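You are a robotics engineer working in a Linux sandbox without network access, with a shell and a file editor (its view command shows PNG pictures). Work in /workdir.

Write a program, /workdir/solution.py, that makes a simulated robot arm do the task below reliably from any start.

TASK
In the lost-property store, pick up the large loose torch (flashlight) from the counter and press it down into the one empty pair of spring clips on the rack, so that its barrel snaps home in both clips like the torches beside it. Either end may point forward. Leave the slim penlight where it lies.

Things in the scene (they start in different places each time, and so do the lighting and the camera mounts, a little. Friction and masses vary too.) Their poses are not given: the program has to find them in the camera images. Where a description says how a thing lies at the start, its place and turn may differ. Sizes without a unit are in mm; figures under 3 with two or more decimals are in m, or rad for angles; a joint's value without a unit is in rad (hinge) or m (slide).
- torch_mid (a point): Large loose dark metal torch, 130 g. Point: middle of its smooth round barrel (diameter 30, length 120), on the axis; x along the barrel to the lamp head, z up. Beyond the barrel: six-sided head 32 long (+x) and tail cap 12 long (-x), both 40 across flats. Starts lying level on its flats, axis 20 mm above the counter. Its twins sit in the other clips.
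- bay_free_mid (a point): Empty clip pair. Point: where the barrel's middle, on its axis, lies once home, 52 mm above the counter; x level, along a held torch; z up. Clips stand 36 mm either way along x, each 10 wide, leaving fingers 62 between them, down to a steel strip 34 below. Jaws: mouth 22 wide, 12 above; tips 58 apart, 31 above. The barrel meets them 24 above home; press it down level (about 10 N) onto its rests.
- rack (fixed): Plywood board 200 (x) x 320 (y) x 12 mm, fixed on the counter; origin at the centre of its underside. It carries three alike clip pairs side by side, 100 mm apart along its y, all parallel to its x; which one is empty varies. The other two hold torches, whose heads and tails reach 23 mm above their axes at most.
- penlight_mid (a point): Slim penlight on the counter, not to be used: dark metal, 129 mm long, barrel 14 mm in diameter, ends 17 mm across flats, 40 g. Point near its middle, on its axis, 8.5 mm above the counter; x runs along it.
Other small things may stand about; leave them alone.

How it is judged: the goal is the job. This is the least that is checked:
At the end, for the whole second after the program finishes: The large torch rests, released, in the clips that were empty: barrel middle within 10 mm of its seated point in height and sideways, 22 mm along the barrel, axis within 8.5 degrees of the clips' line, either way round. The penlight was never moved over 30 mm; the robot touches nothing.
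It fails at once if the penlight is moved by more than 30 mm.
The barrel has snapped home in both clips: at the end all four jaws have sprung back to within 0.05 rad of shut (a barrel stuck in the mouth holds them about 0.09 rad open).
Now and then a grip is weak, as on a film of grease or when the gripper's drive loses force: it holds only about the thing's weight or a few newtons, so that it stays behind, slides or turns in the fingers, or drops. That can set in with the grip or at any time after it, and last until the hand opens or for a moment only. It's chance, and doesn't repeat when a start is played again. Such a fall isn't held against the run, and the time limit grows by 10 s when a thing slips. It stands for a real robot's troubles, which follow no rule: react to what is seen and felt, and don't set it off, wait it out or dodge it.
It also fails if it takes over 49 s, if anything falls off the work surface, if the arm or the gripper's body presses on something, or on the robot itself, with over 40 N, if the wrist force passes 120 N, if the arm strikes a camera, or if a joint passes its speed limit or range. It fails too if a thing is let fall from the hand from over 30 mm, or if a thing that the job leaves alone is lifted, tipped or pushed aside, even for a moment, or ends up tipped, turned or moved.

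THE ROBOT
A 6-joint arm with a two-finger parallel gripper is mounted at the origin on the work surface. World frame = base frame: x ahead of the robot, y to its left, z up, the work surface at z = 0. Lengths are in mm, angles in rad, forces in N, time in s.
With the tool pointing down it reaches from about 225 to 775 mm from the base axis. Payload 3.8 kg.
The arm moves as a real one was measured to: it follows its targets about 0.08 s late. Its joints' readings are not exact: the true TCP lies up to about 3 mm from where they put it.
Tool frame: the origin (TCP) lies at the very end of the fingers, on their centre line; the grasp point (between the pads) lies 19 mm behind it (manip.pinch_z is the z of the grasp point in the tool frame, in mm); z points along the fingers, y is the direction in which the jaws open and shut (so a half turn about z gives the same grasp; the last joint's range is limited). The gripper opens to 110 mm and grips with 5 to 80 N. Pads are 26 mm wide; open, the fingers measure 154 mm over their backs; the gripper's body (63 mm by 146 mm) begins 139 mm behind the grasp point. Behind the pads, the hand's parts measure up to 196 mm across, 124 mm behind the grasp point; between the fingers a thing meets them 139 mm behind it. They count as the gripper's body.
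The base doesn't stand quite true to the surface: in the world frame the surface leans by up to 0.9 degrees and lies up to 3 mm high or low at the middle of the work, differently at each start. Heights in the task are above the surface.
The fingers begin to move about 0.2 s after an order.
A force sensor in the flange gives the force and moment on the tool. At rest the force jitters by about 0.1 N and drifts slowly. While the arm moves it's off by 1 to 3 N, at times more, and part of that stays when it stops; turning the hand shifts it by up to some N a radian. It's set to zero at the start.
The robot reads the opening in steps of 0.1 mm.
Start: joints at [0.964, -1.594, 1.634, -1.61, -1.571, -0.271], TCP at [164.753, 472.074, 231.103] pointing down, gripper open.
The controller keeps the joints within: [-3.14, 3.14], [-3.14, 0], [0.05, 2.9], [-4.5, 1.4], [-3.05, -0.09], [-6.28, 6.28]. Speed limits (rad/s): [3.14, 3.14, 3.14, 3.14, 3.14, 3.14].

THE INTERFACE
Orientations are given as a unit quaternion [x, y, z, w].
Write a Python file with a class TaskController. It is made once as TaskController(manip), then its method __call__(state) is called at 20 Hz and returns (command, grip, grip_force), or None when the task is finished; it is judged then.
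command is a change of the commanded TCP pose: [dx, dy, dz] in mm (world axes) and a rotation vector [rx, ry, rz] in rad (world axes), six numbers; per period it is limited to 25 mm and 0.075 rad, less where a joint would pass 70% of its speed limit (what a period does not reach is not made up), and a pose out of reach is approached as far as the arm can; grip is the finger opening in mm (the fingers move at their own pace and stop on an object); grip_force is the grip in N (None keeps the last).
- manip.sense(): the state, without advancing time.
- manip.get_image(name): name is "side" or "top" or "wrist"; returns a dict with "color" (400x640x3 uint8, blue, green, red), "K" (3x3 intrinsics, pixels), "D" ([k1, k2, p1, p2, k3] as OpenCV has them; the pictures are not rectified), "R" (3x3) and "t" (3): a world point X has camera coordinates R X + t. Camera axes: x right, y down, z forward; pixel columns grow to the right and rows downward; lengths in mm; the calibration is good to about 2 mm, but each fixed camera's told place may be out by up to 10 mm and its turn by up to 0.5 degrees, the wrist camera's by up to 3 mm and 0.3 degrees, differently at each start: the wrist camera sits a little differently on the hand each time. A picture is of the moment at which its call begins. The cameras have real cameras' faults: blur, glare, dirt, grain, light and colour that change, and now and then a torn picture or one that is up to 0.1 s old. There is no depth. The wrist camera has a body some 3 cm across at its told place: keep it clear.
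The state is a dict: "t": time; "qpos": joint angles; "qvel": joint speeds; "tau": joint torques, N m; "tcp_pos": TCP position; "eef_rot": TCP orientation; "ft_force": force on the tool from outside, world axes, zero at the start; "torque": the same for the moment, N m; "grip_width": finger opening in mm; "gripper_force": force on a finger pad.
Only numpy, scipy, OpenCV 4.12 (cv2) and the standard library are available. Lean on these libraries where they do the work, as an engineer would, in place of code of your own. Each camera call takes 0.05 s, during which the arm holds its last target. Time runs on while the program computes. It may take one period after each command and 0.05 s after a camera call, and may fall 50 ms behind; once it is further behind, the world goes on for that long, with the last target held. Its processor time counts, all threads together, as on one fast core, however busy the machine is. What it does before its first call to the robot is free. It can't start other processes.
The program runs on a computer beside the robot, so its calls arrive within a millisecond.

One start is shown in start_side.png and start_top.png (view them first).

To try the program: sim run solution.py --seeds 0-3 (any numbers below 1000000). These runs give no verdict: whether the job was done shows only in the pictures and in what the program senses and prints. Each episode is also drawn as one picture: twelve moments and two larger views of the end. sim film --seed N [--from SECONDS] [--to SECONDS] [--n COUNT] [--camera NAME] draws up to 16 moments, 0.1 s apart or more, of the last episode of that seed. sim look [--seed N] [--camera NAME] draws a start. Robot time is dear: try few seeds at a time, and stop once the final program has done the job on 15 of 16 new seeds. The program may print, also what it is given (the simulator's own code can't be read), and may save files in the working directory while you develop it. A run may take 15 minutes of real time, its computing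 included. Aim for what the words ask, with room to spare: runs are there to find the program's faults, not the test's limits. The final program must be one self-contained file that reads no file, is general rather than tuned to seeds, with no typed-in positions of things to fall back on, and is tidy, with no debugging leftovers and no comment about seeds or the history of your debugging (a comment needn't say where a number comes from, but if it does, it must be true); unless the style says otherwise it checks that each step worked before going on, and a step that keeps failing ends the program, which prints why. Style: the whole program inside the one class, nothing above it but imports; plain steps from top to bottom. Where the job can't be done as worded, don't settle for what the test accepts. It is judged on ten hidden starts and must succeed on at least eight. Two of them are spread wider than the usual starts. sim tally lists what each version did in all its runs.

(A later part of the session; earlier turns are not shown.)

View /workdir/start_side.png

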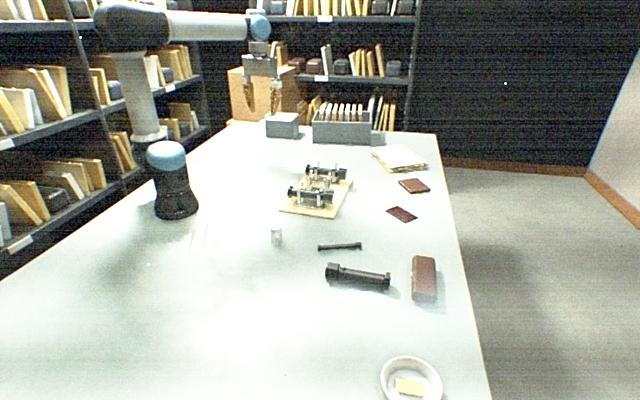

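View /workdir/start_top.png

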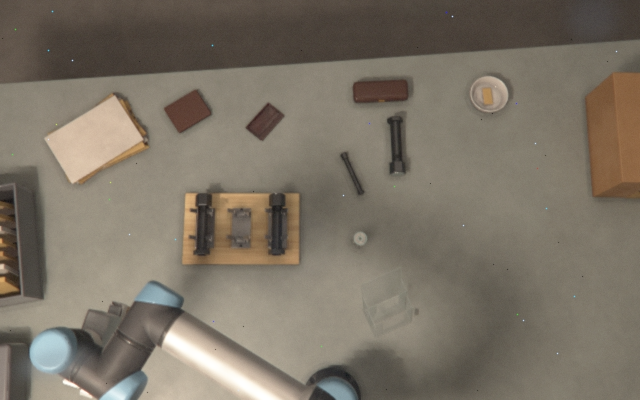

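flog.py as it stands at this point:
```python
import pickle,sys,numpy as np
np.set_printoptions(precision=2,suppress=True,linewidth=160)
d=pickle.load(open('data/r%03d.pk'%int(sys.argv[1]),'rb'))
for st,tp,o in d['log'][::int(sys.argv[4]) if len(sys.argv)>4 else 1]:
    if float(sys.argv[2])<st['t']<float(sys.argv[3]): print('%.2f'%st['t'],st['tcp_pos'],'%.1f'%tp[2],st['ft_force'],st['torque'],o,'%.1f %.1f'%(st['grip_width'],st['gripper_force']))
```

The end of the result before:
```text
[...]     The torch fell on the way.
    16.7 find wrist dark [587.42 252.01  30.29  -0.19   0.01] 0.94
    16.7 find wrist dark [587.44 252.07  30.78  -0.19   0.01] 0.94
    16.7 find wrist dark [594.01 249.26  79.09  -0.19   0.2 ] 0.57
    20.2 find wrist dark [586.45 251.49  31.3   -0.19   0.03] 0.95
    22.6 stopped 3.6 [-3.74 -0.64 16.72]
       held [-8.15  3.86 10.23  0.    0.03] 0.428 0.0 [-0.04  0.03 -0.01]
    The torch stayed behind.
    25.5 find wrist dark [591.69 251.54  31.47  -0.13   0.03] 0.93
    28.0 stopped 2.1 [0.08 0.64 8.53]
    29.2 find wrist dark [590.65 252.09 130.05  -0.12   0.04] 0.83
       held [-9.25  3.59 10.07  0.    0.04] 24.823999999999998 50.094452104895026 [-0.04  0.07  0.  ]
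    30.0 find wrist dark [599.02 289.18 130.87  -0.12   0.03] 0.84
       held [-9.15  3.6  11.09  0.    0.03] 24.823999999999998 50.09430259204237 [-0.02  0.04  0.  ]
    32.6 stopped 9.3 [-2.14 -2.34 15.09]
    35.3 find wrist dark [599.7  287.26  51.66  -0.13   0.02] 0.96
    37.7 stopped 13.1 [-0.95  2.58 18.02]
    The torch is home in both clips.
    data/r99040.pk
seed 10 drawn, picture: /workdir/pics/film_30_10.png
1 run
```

```bash
cd /workdir; python3 flog.py 99040 22.4 23.9; sim film --seed 10 --from 20.5 --to 29.5 --n 12 --camera wrist; cat solution.py | sed -n 1,330p
```

View /workdir/pics/film_29_6.png

```text
22.44 [593.54 246.4   21.93] 19.1 [1.58 1.07 0.18] [-0.01  0.02 -0.01] 40.0 40.0 0.0
22.49 [593.6  246.42  20.74] 17.8 [0.97 0.73 4.57] [0.   0.21 0.01] 40.0 40.0 2.3
22.54 [593.86 246.48  19.93] 20.9 [-1.91 -0.57 13.28] [-0.14  1.26  0.06] 40.0 40.0 6.7
22.59 [593.95 246.52  19.63] 20.9 [-3.74 -0.64 16.72] [-0.23  1.74  0.1 ] 0 40.0 9.0
22.64 [593.85 246.49  20.71] 20.9 [-0.3  -0.05  5.6 ] [-0.14  0.71  0.02] 0 40.0 2.3
22.69 [593.78 246.47  21.16] 20.9 [0.88 0.51 0.98] [-0.07  0.26  0.02] 0 40.0 0.6
22.74 [593.71 246.45  21.15] 20.9 [1.44 0.7  1.18] [-0.04  0.12  0.  ] 0 40.0 0.6
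22.79 [593.72 246.45  21.12] 20.9 [1.41 0.89 1.3 ] [-0.02  0.08  0.01] 0 40.0 0.8
22.84 [593.73 246.54  21.12] 20.9 [1.4  2.16 1.23] [ 0.18  0.01 -0.01] 0 30.9 1.4
22.89 [593.71 246.17  21.1 ] 20.9 [ 0.64 -0.92  2.3 ] [-0.7   0.24  0.09] 0 26.8 50.3
22.94 [593.71 246.17  21.09] 20.9 [ 0.26 -1.07  2.47] [-0.67  0.24  0.1 ] 0 26.8 50.3
22.99 [593.72 246.16  21.1 ] 20.9 [ 0.63 -1.03  2.52] [-0.67  0.24  0.11] 0 26.8 50.3
23.04 [593.71 246.15  21.09] 20.9 [ 0.73 -1.01  1.8 ] [-0.67  0.17  0.07] 0 25.3 44.6
23.09 [593.71 246.13  21.07] 20.9 [ 0.77 -1.27  2.05] [-0.69  0.2   0.05] 0 25.7 35.3
23.14 [593.71 246.14  21.07] 20.9 [ 0.54 -1.08  2.15] [-0.69  0.19  0.04] 0 25.8 34.3
23.19 [593.71 246.14  21.07] 20.9 [ 0.79 -1.13  2.13] [-0.68  0.2   0.05] 0 25.8 34.2
23.24 [593.71 246.14  21.07] 22.6 [ 0.77 -1.08  2.03] [-0.68  0.2   0.06] 0 25.8 34.1
23.29 [593.63 246.12  21.19] 27.6 [ 1.36 -0.93 -0.93] [-0.61 -0.    0.04] 0 25.8 34.1
23.34 [593.31 246.13  22.25] 35.4 [ 1.4  -0.98 -3.29] [-0.29  0.12  0.03] 0 25.8 34.1
23.39 [593.04 246.14  25.84] 45.7 [ 0.13  0.22 -4.23] [-0.24  0.13  0.02] 0 25.8 34.1
23.44 [593.01 246.14  32.46] 57.6 [ 0.68  0.76 -3.59] [-0.26  0.12  0.02] 0 25.8 34.1
23.49 [593.09 246.12  41.71] 70.5 [ 1.05  0.64 -3.49] [-0.33  0.12  0.04] 0 25.8 34.1
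23.54 [593.25 246.1   52.97] 83.3 [ 1.6  -0.05 -2.07] [-0.19  0.09 -0.01] 0 25.8 34.1
23.59 [593.2  245.59  65.16] 95.2 [ 1.43 -5.71 -6.38] [-2.19  0.31  0.04] 0 25.7 34.0
23.64 [593.59 246.    78.15] 105.5 [2.12 0.14 1.18] [ 0.07  0.01 -0.  ] 0 11.2 0.0
23.69 [593.88 246.21  90.64] 113.4 [2.54 2.72 1.12] [-0.03  0.04 -0.  ] 0 4.0 0.0
23.74 [594.01 246.24 101.57] 118.3 [1.83 0.87 1.28] [-0.04  0.04 -0.01] 0 1.4 0.0
23.79 [594.1  246.25 110.35] 120.0 [1.58 1.64 1.34] [-0.04  0.04 -0.01] 0 0.5 0.0
23.84 [594.16 246.25 116.39] 120.0 [1.16 1.12 1.06] [-0.03  0.04  0.01] 0 0.4 0.0
23.89 [594.16 246.24 119.44] 120.0 [1.58 1.03 1.07] [-0.04  0.05  0.  ] 0 0.4 0.0
picture: /workdir/pics/part_1_10.png
from itertools import islice

import cv2
import numpy as np
from scipy.ndimage import map_coordinates, maximum_filter
from scipy.optimize import least_squares
from scipy.spatial.transform import Rotation


class TaskController:
    """Picks up the large loose torch and presses it into the empty clip pair.

    Lengths are in mm. The pose of a thing is [x, y, z, yaw, pitch]. The steps are
    generators which yield one command per control period.
    """

    PERIOD = 0.05
    ATTEMPTS = 6

    BOARD_TOP = 12.0        # heights above the counter
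    LYING_AXIS = 20.0
    SEATED_AXIS = 52.0
    MOUTH_RISE = 24.0       # the barrel meets the jaws this far above its seat
    BARREL_RADIUS = 15.0

    WIDE = 110.0            # finger openings
    AROUND_BARREL = 50.0
    SNUG = 40.0             # for a new grip, once the wrist camera's sideways error is known
    GRIP_FORCE = 50.0
    GRIP_DEPTH = 15.0       # the fingertips reach this far past the barrel's axis
    GRIP_PLACES = (8, -5, 18, -18, 32, -32)     # along the barrel, best first: the head is the heavy end
    PRESS_FORCE = 20.0

    CARRY_HEIGHT = 120.0    # TCP heights
    LOOK_HEIGHT = 140.0
    SURVEY_HEIGHT = 240.0

    SLACK = np.array([20, 20, 10, 0.1, 0.1])    # how far a rough pose may be out
    EDGE_CONTRAST = {"dark": 0.15, "wood": 0.05}    # a step this large makes a clear edge

    def __init__(self, manip):
        cv2.setNumThreads(1)
        self.manip = manip
        self.torch_parts = [self.prism(-60, 60, self.BARREL_RADIUS, 24),
                            self.prism(60, 92, 23.1, 6), self.prism(-72, -60, 23.1, 6)]
        self.board_parts = [np.array([[x, y, 0.0] for x in (-100, 100) for y in (-160, 160)])]
        self.state = manip.sense()
        self.target_pos, self.target_rot = self.tcp()
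        self.start = self.hand()
        self.opening, self.grip_force = self.WIDE, self.GRIP_FORCE
        self.bay = None             # pose of a torch seated in the empty clips
        self.twins = []             # the same for the two other clip pairs
        self.clear_spot = None      # where the torch lay at first
        self.camera_offset = 0.0    # how far to the hand's left the wrist camera shows things
        self.grasp_opening = self.AROUND_BARREL
        self.holding = False
        self.lost_at = None         # where the hand was when the torch left it
        self.steps = self.job()

    def __call__(self, state):
        self.state = state
        if self.holding and state["grip_width"] < 20:
            self.holding, self.lost_at = False, self.hand()
        try:
            return next(self.steps, None)
        except RuntimeError as reason:
            print(f"Giving up: {reason}.")
            return None

    # ------------------------------------------------------------------- the job

    def job(self):
        board, guess = self.survey()
        yield from self.locate_bay(board)
        for _ in range(self.ATTEMPTS):
            torch = yield from self.locate_torch(guess)
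            if not self.lies_in_clips(torch):
                guess = yield from self.fetch(torch)
            elif (yield from self.push_home(torch)):
                print("The torch is home in both clips.")
                return
            else:
                guess = torch
        raise RuntimeError(f"the torch is not home after {self.ATTEMPTS} attempts")

    def survey(self, not_at=None):
        """Rough poses of the board and the loose torch, from the top camera."""
        ahead, slack = [500, 0], [20, 20, 0.1, 0.1, 0.001]     # the search spans all the arm's reach ahead
        for _ in range(3):
            view = self.look("top")
            board, fit = self.find_board(view, [*ahead, self.BOARD_TOP], 450, 6, slack)
            if fit < 0.5:
                continue
            self.hide(view, self.to_world(board, self.board_parts[0]), margin=1)
            self.hide(view, self.arm_hull(), margin=1)
            if not_at is not None:
                self.hide(view, self.to_world(not_at, np.vstack(self.torch_parts)), margin=3)
            guesses = self.search(view, "dark", self.torch_parts, [*ahead, self.LYING_AXIS], 450, 3)
            torch, fit = self.best_torch([view], guesses, slack)
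            if fit > 0.5:
                return board, torch
        raise RuntimeError("the top camera does not show both the rack and the loose torch")

    def locate_bay(self, board):
        """Measure the rack with the wrist camera, from straight above its empty clips."""
        bay = self.seats(self.look("top"), board)[0]
        for _ in range(3):
            yield from self.move(self.at_height(self.shifted(bay, [-60, 0, 0]), self.SURVEY_HEIGHT))
            view = self.look("wrist")
            found, fit = self.find_board(view, board[:3], 50, 4, self.SLACK * [1, 1, 0.5, 1, 0.05])
            if fit < 0.5:
                continue
            expected, (bay, *twins) = bay, self.seats(view, found)
            if np.linalg.norm(bay[:2] - expected[:2]) < 50:
                self.bay, self.twins = bay, twins
                return
        raise RuntimeError("the wrist camera does not show the empty clips")

    def locate_torch(self, guess):
        """The torch's pose. It is looked for at `guess`, then all around the hand, then over the whole counter."""
        self.opening = self.WIDE
        torch = yield from self.measure_torch(guess)
        if torch is None:
            nearby = yield from self.look_around(self.hand() if self.lost_at is None else self.lost_at)
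            torch = yield from self.measure_torch(nearby)
        if torch is None:
            yield from self.move(self.at_height(self.hand(), self.SURVEY_HEIGHT))
            yield from self.move(self.start)
            _, guess = self.survey(not_at=guess)
            yield from self.move(self.at_height(self.facing_rack(guess), self.SURVEY_HEIGHT))
            torch = yield from self.measure_torch(guess)
        if torch is None:
            raise RuntimeError("the loose torch cannot be found")
        self.lost_at = None
        return torch

    def measure_torch(self, guess):
        """The torch's exact pose, from close above; None if it is not near `guess`."""
        if guess is None:
            return None
        above = self.at_height(self.facing_rack(guess), max(self.LOOK_HEIGHT, guess[2] + 90))
        views = yield from self.look_twice(self.shifted(above, [-20, 0, 0]), baseline=55)
        guesses = self.search(views[-1], "dark", self.torch_parts, guess[:3], 50, 2.5)
        torch, fit = self.best_torch(views, guesses, self.SLACK)
        if fit < 0.85:      # it may lie aslant, or higher or lower than was thought
            changes = [[0, 0, rise, 0, pitch] for rise in (-25, 0, 25) for pitch in (-0.3, 0, 0.3)]
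            torch, fit = self.best_torch(views, [guess, *(torch + changes)], self.SLACK, count=10)
        return torch if fit > 0.6 else None

    def look_around(self, place):
        """Rough pose of a fallen torch, on the counter or on the rack, from high above `place`; None if unseen."""
        yield from self.move(self.at_height(self.hand(), self.LOOK_HEIGHT))
        above = self.at_height(np.r_[place[:3], self.bay[3:]], self.SURVEY_HEIGHT + 40)
        views = yield from self.look_twice(self.shifted(above, [-60, 0, 0]), baseline=110)
        found = []
        for height in (self.LYING_AXIS, self.SEATED_AXIS, self.SEATED_AXIS + 40):
            guesses = self.search(views[-1], "dark", self.torch_parts, [*place[:2], height], 240, 3)
            found.append(self.best_torch(views, guesses, self.SLACK, count=6))
        torch, fit = max(found, key=lambda pose_and_fit: pose_and_fit[1])
        return torch if fit > 0.4 else None

    def look_twice(self, pose, baseline):
        """Two wrist views, `baseline` apart across `pose`, mostly on the side away from the things by the base."""
        outward = np.copysign(baseline, -self.to_local(pose, np.zeros(3))[1])
        views = []
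        for side in (0.8, -0.2):
            yield from self.move(self.shifted(pose, [0, side * outward, 0]))
            views.append(self.look("wrist"))
        return views

    def lies_in_clips(self, torch):
        """Whether the barrel lies in both clips, home or still in their mouths."""
        along, across, up = self.to_local(self.bay, torch[:3])
        askew = self.facing_rack(torch)[3] - self.bay[3]
        return abs(along) < 17 and abs(across) < 9 and abs(askew) < 0.13 and -12 < up < self.MOUTH_RISE + 12

    def fetch(self, torch):
        """Take the torch to the clips and press it in. Returns where it should lie now, None if it fell."""
        if self.clear_spot is None:
            self.clear_spot = torch
        if not (yield from self.grasp(torch)):
            print("The grasp failed.")
            yield from self.let_go()
            return torch
        held = self.in_hand(torch)
        yield from self.move(self.at_height(self.hand(), max(self.CARRY_HEIGHT, torch[2] + 50)))
        held = self.check_hold(held)
        if not self.holding:
            print("The torch stayed behind.")
            return torch
        sound = self.grips_firmly() and self.sits_well(held)
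        if sound:
            yield from self.move(self.at_height(self.seating_pose(held), self.CARRY_HEIGHT))
            held = self.check_hold(held)
            if not self.holding:
                print("The torch fell on the way.")
                return None
        if not (sound and self.sits_well(held)):
            print("The torch is badly held: laying it down for a new grip.")
            return (yield from self.lay_down(held))
        yield from self.insert(held)
        return self.bay

    def grasp(self, torch):
        """Grip the barrel; True if the fingers have closed firmly on it."""
        pose = min((self.grasp_pose(torch, place) for place in self.GRIP_PLACES), key=self.rack_in_the_way)
        self.opening = self.grasp_opening
        yield from self.move(self.shifted(pose, [0, 0, 75]))
        if not (yield from self.lower(self.shifted(pose, [0, 0, 8]), speed=65, limit=8)):
            yield from self.lower(pose, speed=25, limit=6)
        if self.to_local(pose, self.target_pos)[2] > self.GRIP_DEPTH - 5:
            return False
        yield from self.set_fingers(0)
        self.holding = 22 < self.state["grip_width"] < 33 and self.grips_firmly()
        return self.holding

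    def grips_firmly(self):
        return self.state["gripper_force"] > self.GRIP_FORCE / 2

    def grasp_pose(self, torch, place):
        """The hand's pose for gripping the barrel at `place` along it."""
        yaw = self.facing_rack(torch)[3]
        pitch = 0.0 if abs(torch[4]) < 0.1 else np.clip(torch[4] * np.cos(torch[3] - yaw), -0.5, 0.5)
        on_axis = np.r_[self.to_world(torch, [place, 0, 0]), yaw, pitch]
        return self.shifted(on_axis, [0, -self.camera_offset, -self.GRIP_DEPTH])

    def rack_in_the_way(self, pose):
        """How many points of the clips and the other torches lie where the open fingers would go."""
        jaws = [[x, side * y, z] for x in (-41, -31, 31, 41) for side in (-1, 1)
                for y, z in ((17, -20), (17, 0), (11, 12), (20, 21), (29, 31))]
        ends = np.vstack([self.prism(x, x + 10, 23, 12) for x in (-90, -70, 60, 80)])
        points = np.vstack([self.to_world(seat, jaws) for seat in (self.bay, *self.twins)]
                           + [self.to_world(twin, ends) for twin in self.twins])
        x, y, z = self.to_local(pose, points).T
        return np.count_nonzero((np.abs(x) < 16) & (np.abs(y) < self.grasp_opening / 2 + 14) & (z > -2))

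    def in_hand(self, torch):
        """A torch's pose as seen from the hand."""
        hand = self.hand()
        axis = self.to_local(hand, self.to_world(torch, [1, 0, 0])) - self.to_local(hand, torch[:3])
        yaw = 0.0 if axis[0] > 0 else np.pi     # the pads square it up
        return np.r_[self.to_local(hand, torch[:3]), yaw, -np.arcsin(np.clip(axis[2], -1, 1))]

    def check_hold(self, held):
        """The torch's pose in the hand as the wrist camera shows it now; `held` if that is unclear."""
        if not self.holding:
            return held
        hand, view = self.hand(), self.look("wrist")
        slack = [5, 5, 3, 0.02, 0.1]

        def swung(pitch):
            pivot = np.r_[self.to_world(hand, [0, self.camera_offset, held[2]]), hand[3] + held[3], pitch]
            return self.shifted(pivot, [held[0] * np.cos(held[3]), 0, 0])

        torch, fit = self.best_torch([view], [swung(held[4])], slack)
        if fit < 0.6:
            torch, fit = self.best_torch([view], map(swung, np.linspace(-1.4, 1.4, 15)), slack, count=15)
        seen = self.in_hand(torch)
        if fit < 0.4 or abs(seen[1]) > 7:
            return held
        if abs(seen[4]) < 0.15:     # the pads centre the barrel, so what is seen aside is the camera's error
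            self.camera_offset, self.grasp_opening = seen[1], self.SNUG
        return seen

    @staticmethod
    def sits_well(held):
        return abs(held[0]) < 22 and abs(held[4]) < 0.3

    def seating_pose(self, held):
        """The hand's pose with the torch home, keeping the fingers well between the clips."""
        return self.shifted(self.bay, [np.clip(-held[0], -10, 10), -self.camera_offset, -held[2]])

    def insert(self, held):
        """Press the held torch down until it stops on its rests, and let go."""
        seated = self.seating_pose(held)
        yield from self.move(self.at_height(seated, self.CARRY_HEIGHT))
        yield from self.press(seated, stages=((self.MOUTH_RISE + 10 + 50 * abs(held[4]), 80), (7, 30), (-9, 15)))
        yield from self.let_go()

    def lay_down(self, held):
        """Lay the torch where it first lay, letting it swing level about its low end. Returns its rough pose."""
        spot = self.shifted(self.facing_rack(self.clear_spot), [-held[0], 0, -held[2]])
        height = self.CARRY_HEIGHT + 60 * abs(np.sin(held[4]))
        yield from self.move(self.at_height(self.hand(), height))
        yield from self.move(self.at_height(spot, height))
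        if not self.holding:
            return None
        if (yield from self.lower(spot, speed=50, limit=5)):
            self.grip_force = 8.0
            yield from self.wait(0.3)
            away = -np.sign(held[4] * np.cos(held[3])) * 80 * (1 - np.cos(held[4]))
            yield from self.lower(self.shifted(spot, [away, 0, 0]), speed=50, limit=15)
        torch = np.r_[self.to_world(self.hand(), held[:3])[:2], self.clear_spot[2:]]
        yield from self.let_go()
        return torch

    def let_go(self):
        """Open the fingers and draw them straight back."""
        self.holding, self.grip_force = False, self.GRIP_FORCE
        yield from self.set_fingers(self.AROUND_BARREL)
        hand = self.hand()
        yield from self.move(self.shifted(hand, [0, 0, max(self.CARRY_HEIGHT - hand[2], 20)]))

    def push_home(self, torch):
        """Push on the barrel with the shut fingertips; True if it stops them at a seated barrel's height."""
        top = self.shifted(self.bay, [0, -self.camera_offset, self.BARREL_RADIUS])
        self.opening = 0
        yield from self.move(self.at_height(top, torch[2] + self.BARREL_RADIUS + 25))
        stopped = yield from self.press(top, stages=((6, 35), (-14, 15)))
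        proud = self.hand()[2] - top[2]
        yield from self.move(self.at_height(top, self.LOOK_HEIGHT))
        return stopped and proud < 8

    # -------------------------------------------------------------------- motion

    def tcp(self):
        return np.array(self.state["tcp_pos"], float), Rotation.from_quat(self.state["eef_rot"])

    def hand(self):
        """The hand's pose: at the TCP, z up the fingers, x towards the wrist camera's side."""
        position, rotation = self.tcp()
        x, y, z = rotation.apply([-1, 0, 0])
        return np.r_[position, np.arctan2(y, x), -np.arcsin(z)]

    def step(self, shift=(0, 0, 0), turn=(0, 0, 0)):
        self.target_pos = self.target_pos + shift
        self.target_rot = Rotation.from_rotvec(turn) * self.target_rot
        yield np.r_[shift, turn].astype(float), self.opening, self.grip_force

    def wait(self, seconds):
```

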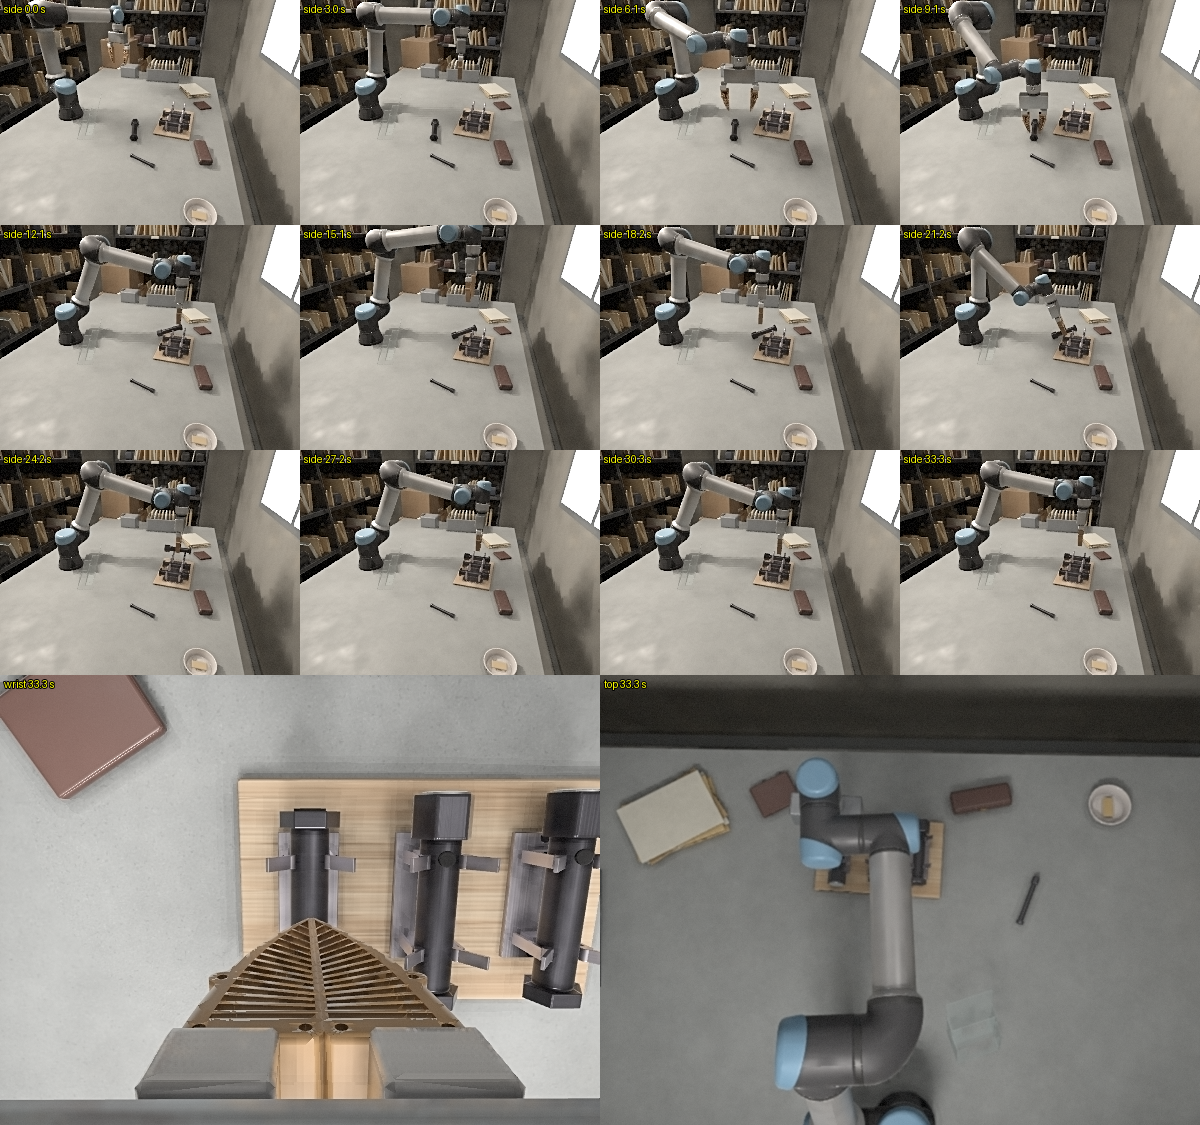

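```bash
cd /workdir; python3 - <<'E'
import pickle,glob,numpy as np
np.set_printoptions(precision=2,suppress=True,linewidth=160)
for f in sorted(glob.glob('data/r*.pk')):
    L=pickle.load(open(f,'rb'))['log']; q=np.array([l[0]['qvel'] for l in L])/3.14; i=np.abs(q).max(1).argmax()
    print(f,'%.2f'%L[i][0]['t'],q[i],L[i][0]['tcp_pos'],L[i][0]['grip_width'],L[i][0]['qpos'])
E
```

```text
data/r000.pk 1.98 [-0.22  0.06 -0.06  0.01  0.    0.17] [311.5  399.14 234.51] 109.996 [ 0.64 -1.58  1.61 -1.6  -1.57 -0.07]
data/r001.pk 1.99 [-0.25  0.02 -0.03  0.01  0.    0.07] [307.35 369.44 235.03] 109.996 [ 0.59 -1.64  1.67 -1.6  -1.57 -0.18]
data/r16692.pk 2.13 [-0.3  -0.03  0.02  0.01 -0.    0.03] [304.57 301.71 235.55] 109.996 [ 0.46 -1.77  1.78 -1.58 -1.57 -0.19]
data/r19363.pk 11.50 [ 0.22  0.07 -0.08  0.02  0.    0.37] [575.65  41.75 119.91] 26.75 [-0.16 -1.36  1.67 -1.88 -1.57 -0.36]
data/r19387.pk 15.45 [-0.01  0.16 -0.18  0.02  0.    0.41] [658.9  281.75 228.98] 109.996 [ 0.22 -1.04  0.94 -1.47 -1.57  1.09]
data/r19391.pk 11.03 [ 0.22  0.07 -0.08  0.02  0.    0.37] [575.73  41.75 119.91] 26.75 [-0.16 -1.36  1.67 -1.88 -1.57 -0.36]
data/r19410.pk 11.42 [ 0.23  0.07 -0.08  0.02  0.    0.37] [575.69  41.74 119.9 ] 26.75 [-0.16 -1.36  1.67 -1.88 -1.57 -0.36]
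data/r20274.pk 10.82 [ 0.24 -0.01  0.01 -0.   -0.    0.51] [517.86  -8.39 120.01] 26.75 [-0.28 -1.5   1.83 -1.9  -1.57 -0.84]
data/r20275.pk 10.70 [ 0.24 -0.01  0.01 -0.   -0.    0.51] [518.25  -8.62 120.01] 24.823999999999998 [-0.28 -1.5   1.83 -1.9  -1.57 -0.84]
data/r22798.pk 11.09 [ 0.25  0.03 -0.03  0.    0.    0.36] [524.72  38.93 120.02] 0.535 [-0.18 -1.48  1.81 -1.9  -1.57 -0.58]
data/r22819.pk 11.12 [ 0.25  0.03 -0.03  0.   -0.    0.36] [524.61  38.96 119.88] 26.75 [-0.18 -1.48  1.81 -1.9  -1.57 -0.59]
data/r2958.pk 11.07 [ 0.24  0.07 -0.08  0.01  0.    0.59] [ 525.38 -112.36  119.91] 26.75 [-0.46 -1.46  1.78 -1.89 -1.57 -0.96]
data/r36215.pk 1.97 [-0.27 -0.01  0.    0.01  0.    0.14] [296.64 355.37 235.03] 109.996 [ 0.58 -1.69  1.71 -1.59 -1.57 -0.08]
data/r60498.pk 2.15 [-0.31 -0.03  0.02  0.01 -0.    0.04] [307.66 289.51 235.22] 109.996 [ 0.43 -1.79  1.79 -1.58 -1.57 -0.17]
data/r61625.pk 11.12 [ 0.21 -0.05  0.06 -0.01 -0.    0.53] [592.88 -21.44 119.91] 26.75 [-0.26 -1.33  1.62 -1.87 -1.57 -0.66]
data/r64625.pk 4.05 [-0.22  0.04  0.05 -0.09 -0.   -0.64] [536.41  53.21 189.22] 109.996 [-0.15 -1.49  1.63 -1.71 -1.57 -0.63]
data/r65980.pk 21.62 [ 0.03  0.09 -0.46  0.7  -0.05  0.02] [582.54 166.97  79.42] 26.75 [ 0.04 -1.39  1.89 -2.27 -1.54 -0.13]
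data/r66003.pk 4.58 [-0.15 -0.1   0.19 -0.09 -0.    0.26] [547.77  59.33 194.39] 109.996 [-0.14 -1.46  1.59 -1.7  -1.57  0.49]
data/r66078.pk 20.72 [ 0.27 -0.02  0.02 -0.   -0.    0.05] [338.99 287.78 234.51] 109.996 [ 0.4  -1.73  1.75 -1.59 -1.57 -0.38]
data/r66838.pk 2.32 [-0.29 -0.01  0.    0.01  0.    0.08] [311.14 316.53 235.13] 109.996 [ 0.49 -1.73  1.75 -1.59 -1.57 -0.12]
data/r66844.pk 2.08 [-0.29 -0.01  0.    0.01 -0.    0.08] [311.15 316.54 235.14] 109.996 [ 0.49 -1.73  1.75 -1.59 -1.57 -0.12]
data/r66849.pk 2.10 [-0.29 -0.01  0.    0.01 -0.    0.08] [311.15 316.54 235.14] 109.996 [ 0.49 -1.73  1.75 -1.59 -1.57 -0.12]
data/r7581.pk 10.26 [ 0.24  0.03 -0.04  0.01 -0.    0.57] [528.36 147.15 119.83] 26.75 [ 0.02 -1.43  1.75 -1.89 -1.57 -0.58]
data/r96326.pk 11.93 [ 0.24  0.03 -0.03  0.   -0.   -0.06] [534.06 -49.71 119.94] 26.75 [-0.35 -1.46  1.78 -1.89 -1.57  0.46]
data/r99040.pk 4.96 [-0.27 -0.01  0.06 -0.04 -0.   -0.25] [479.78 -50.19 192.44] 109.996 [-0.39 -1.63  1.77 -1.71 -1.57 -0.19]
```

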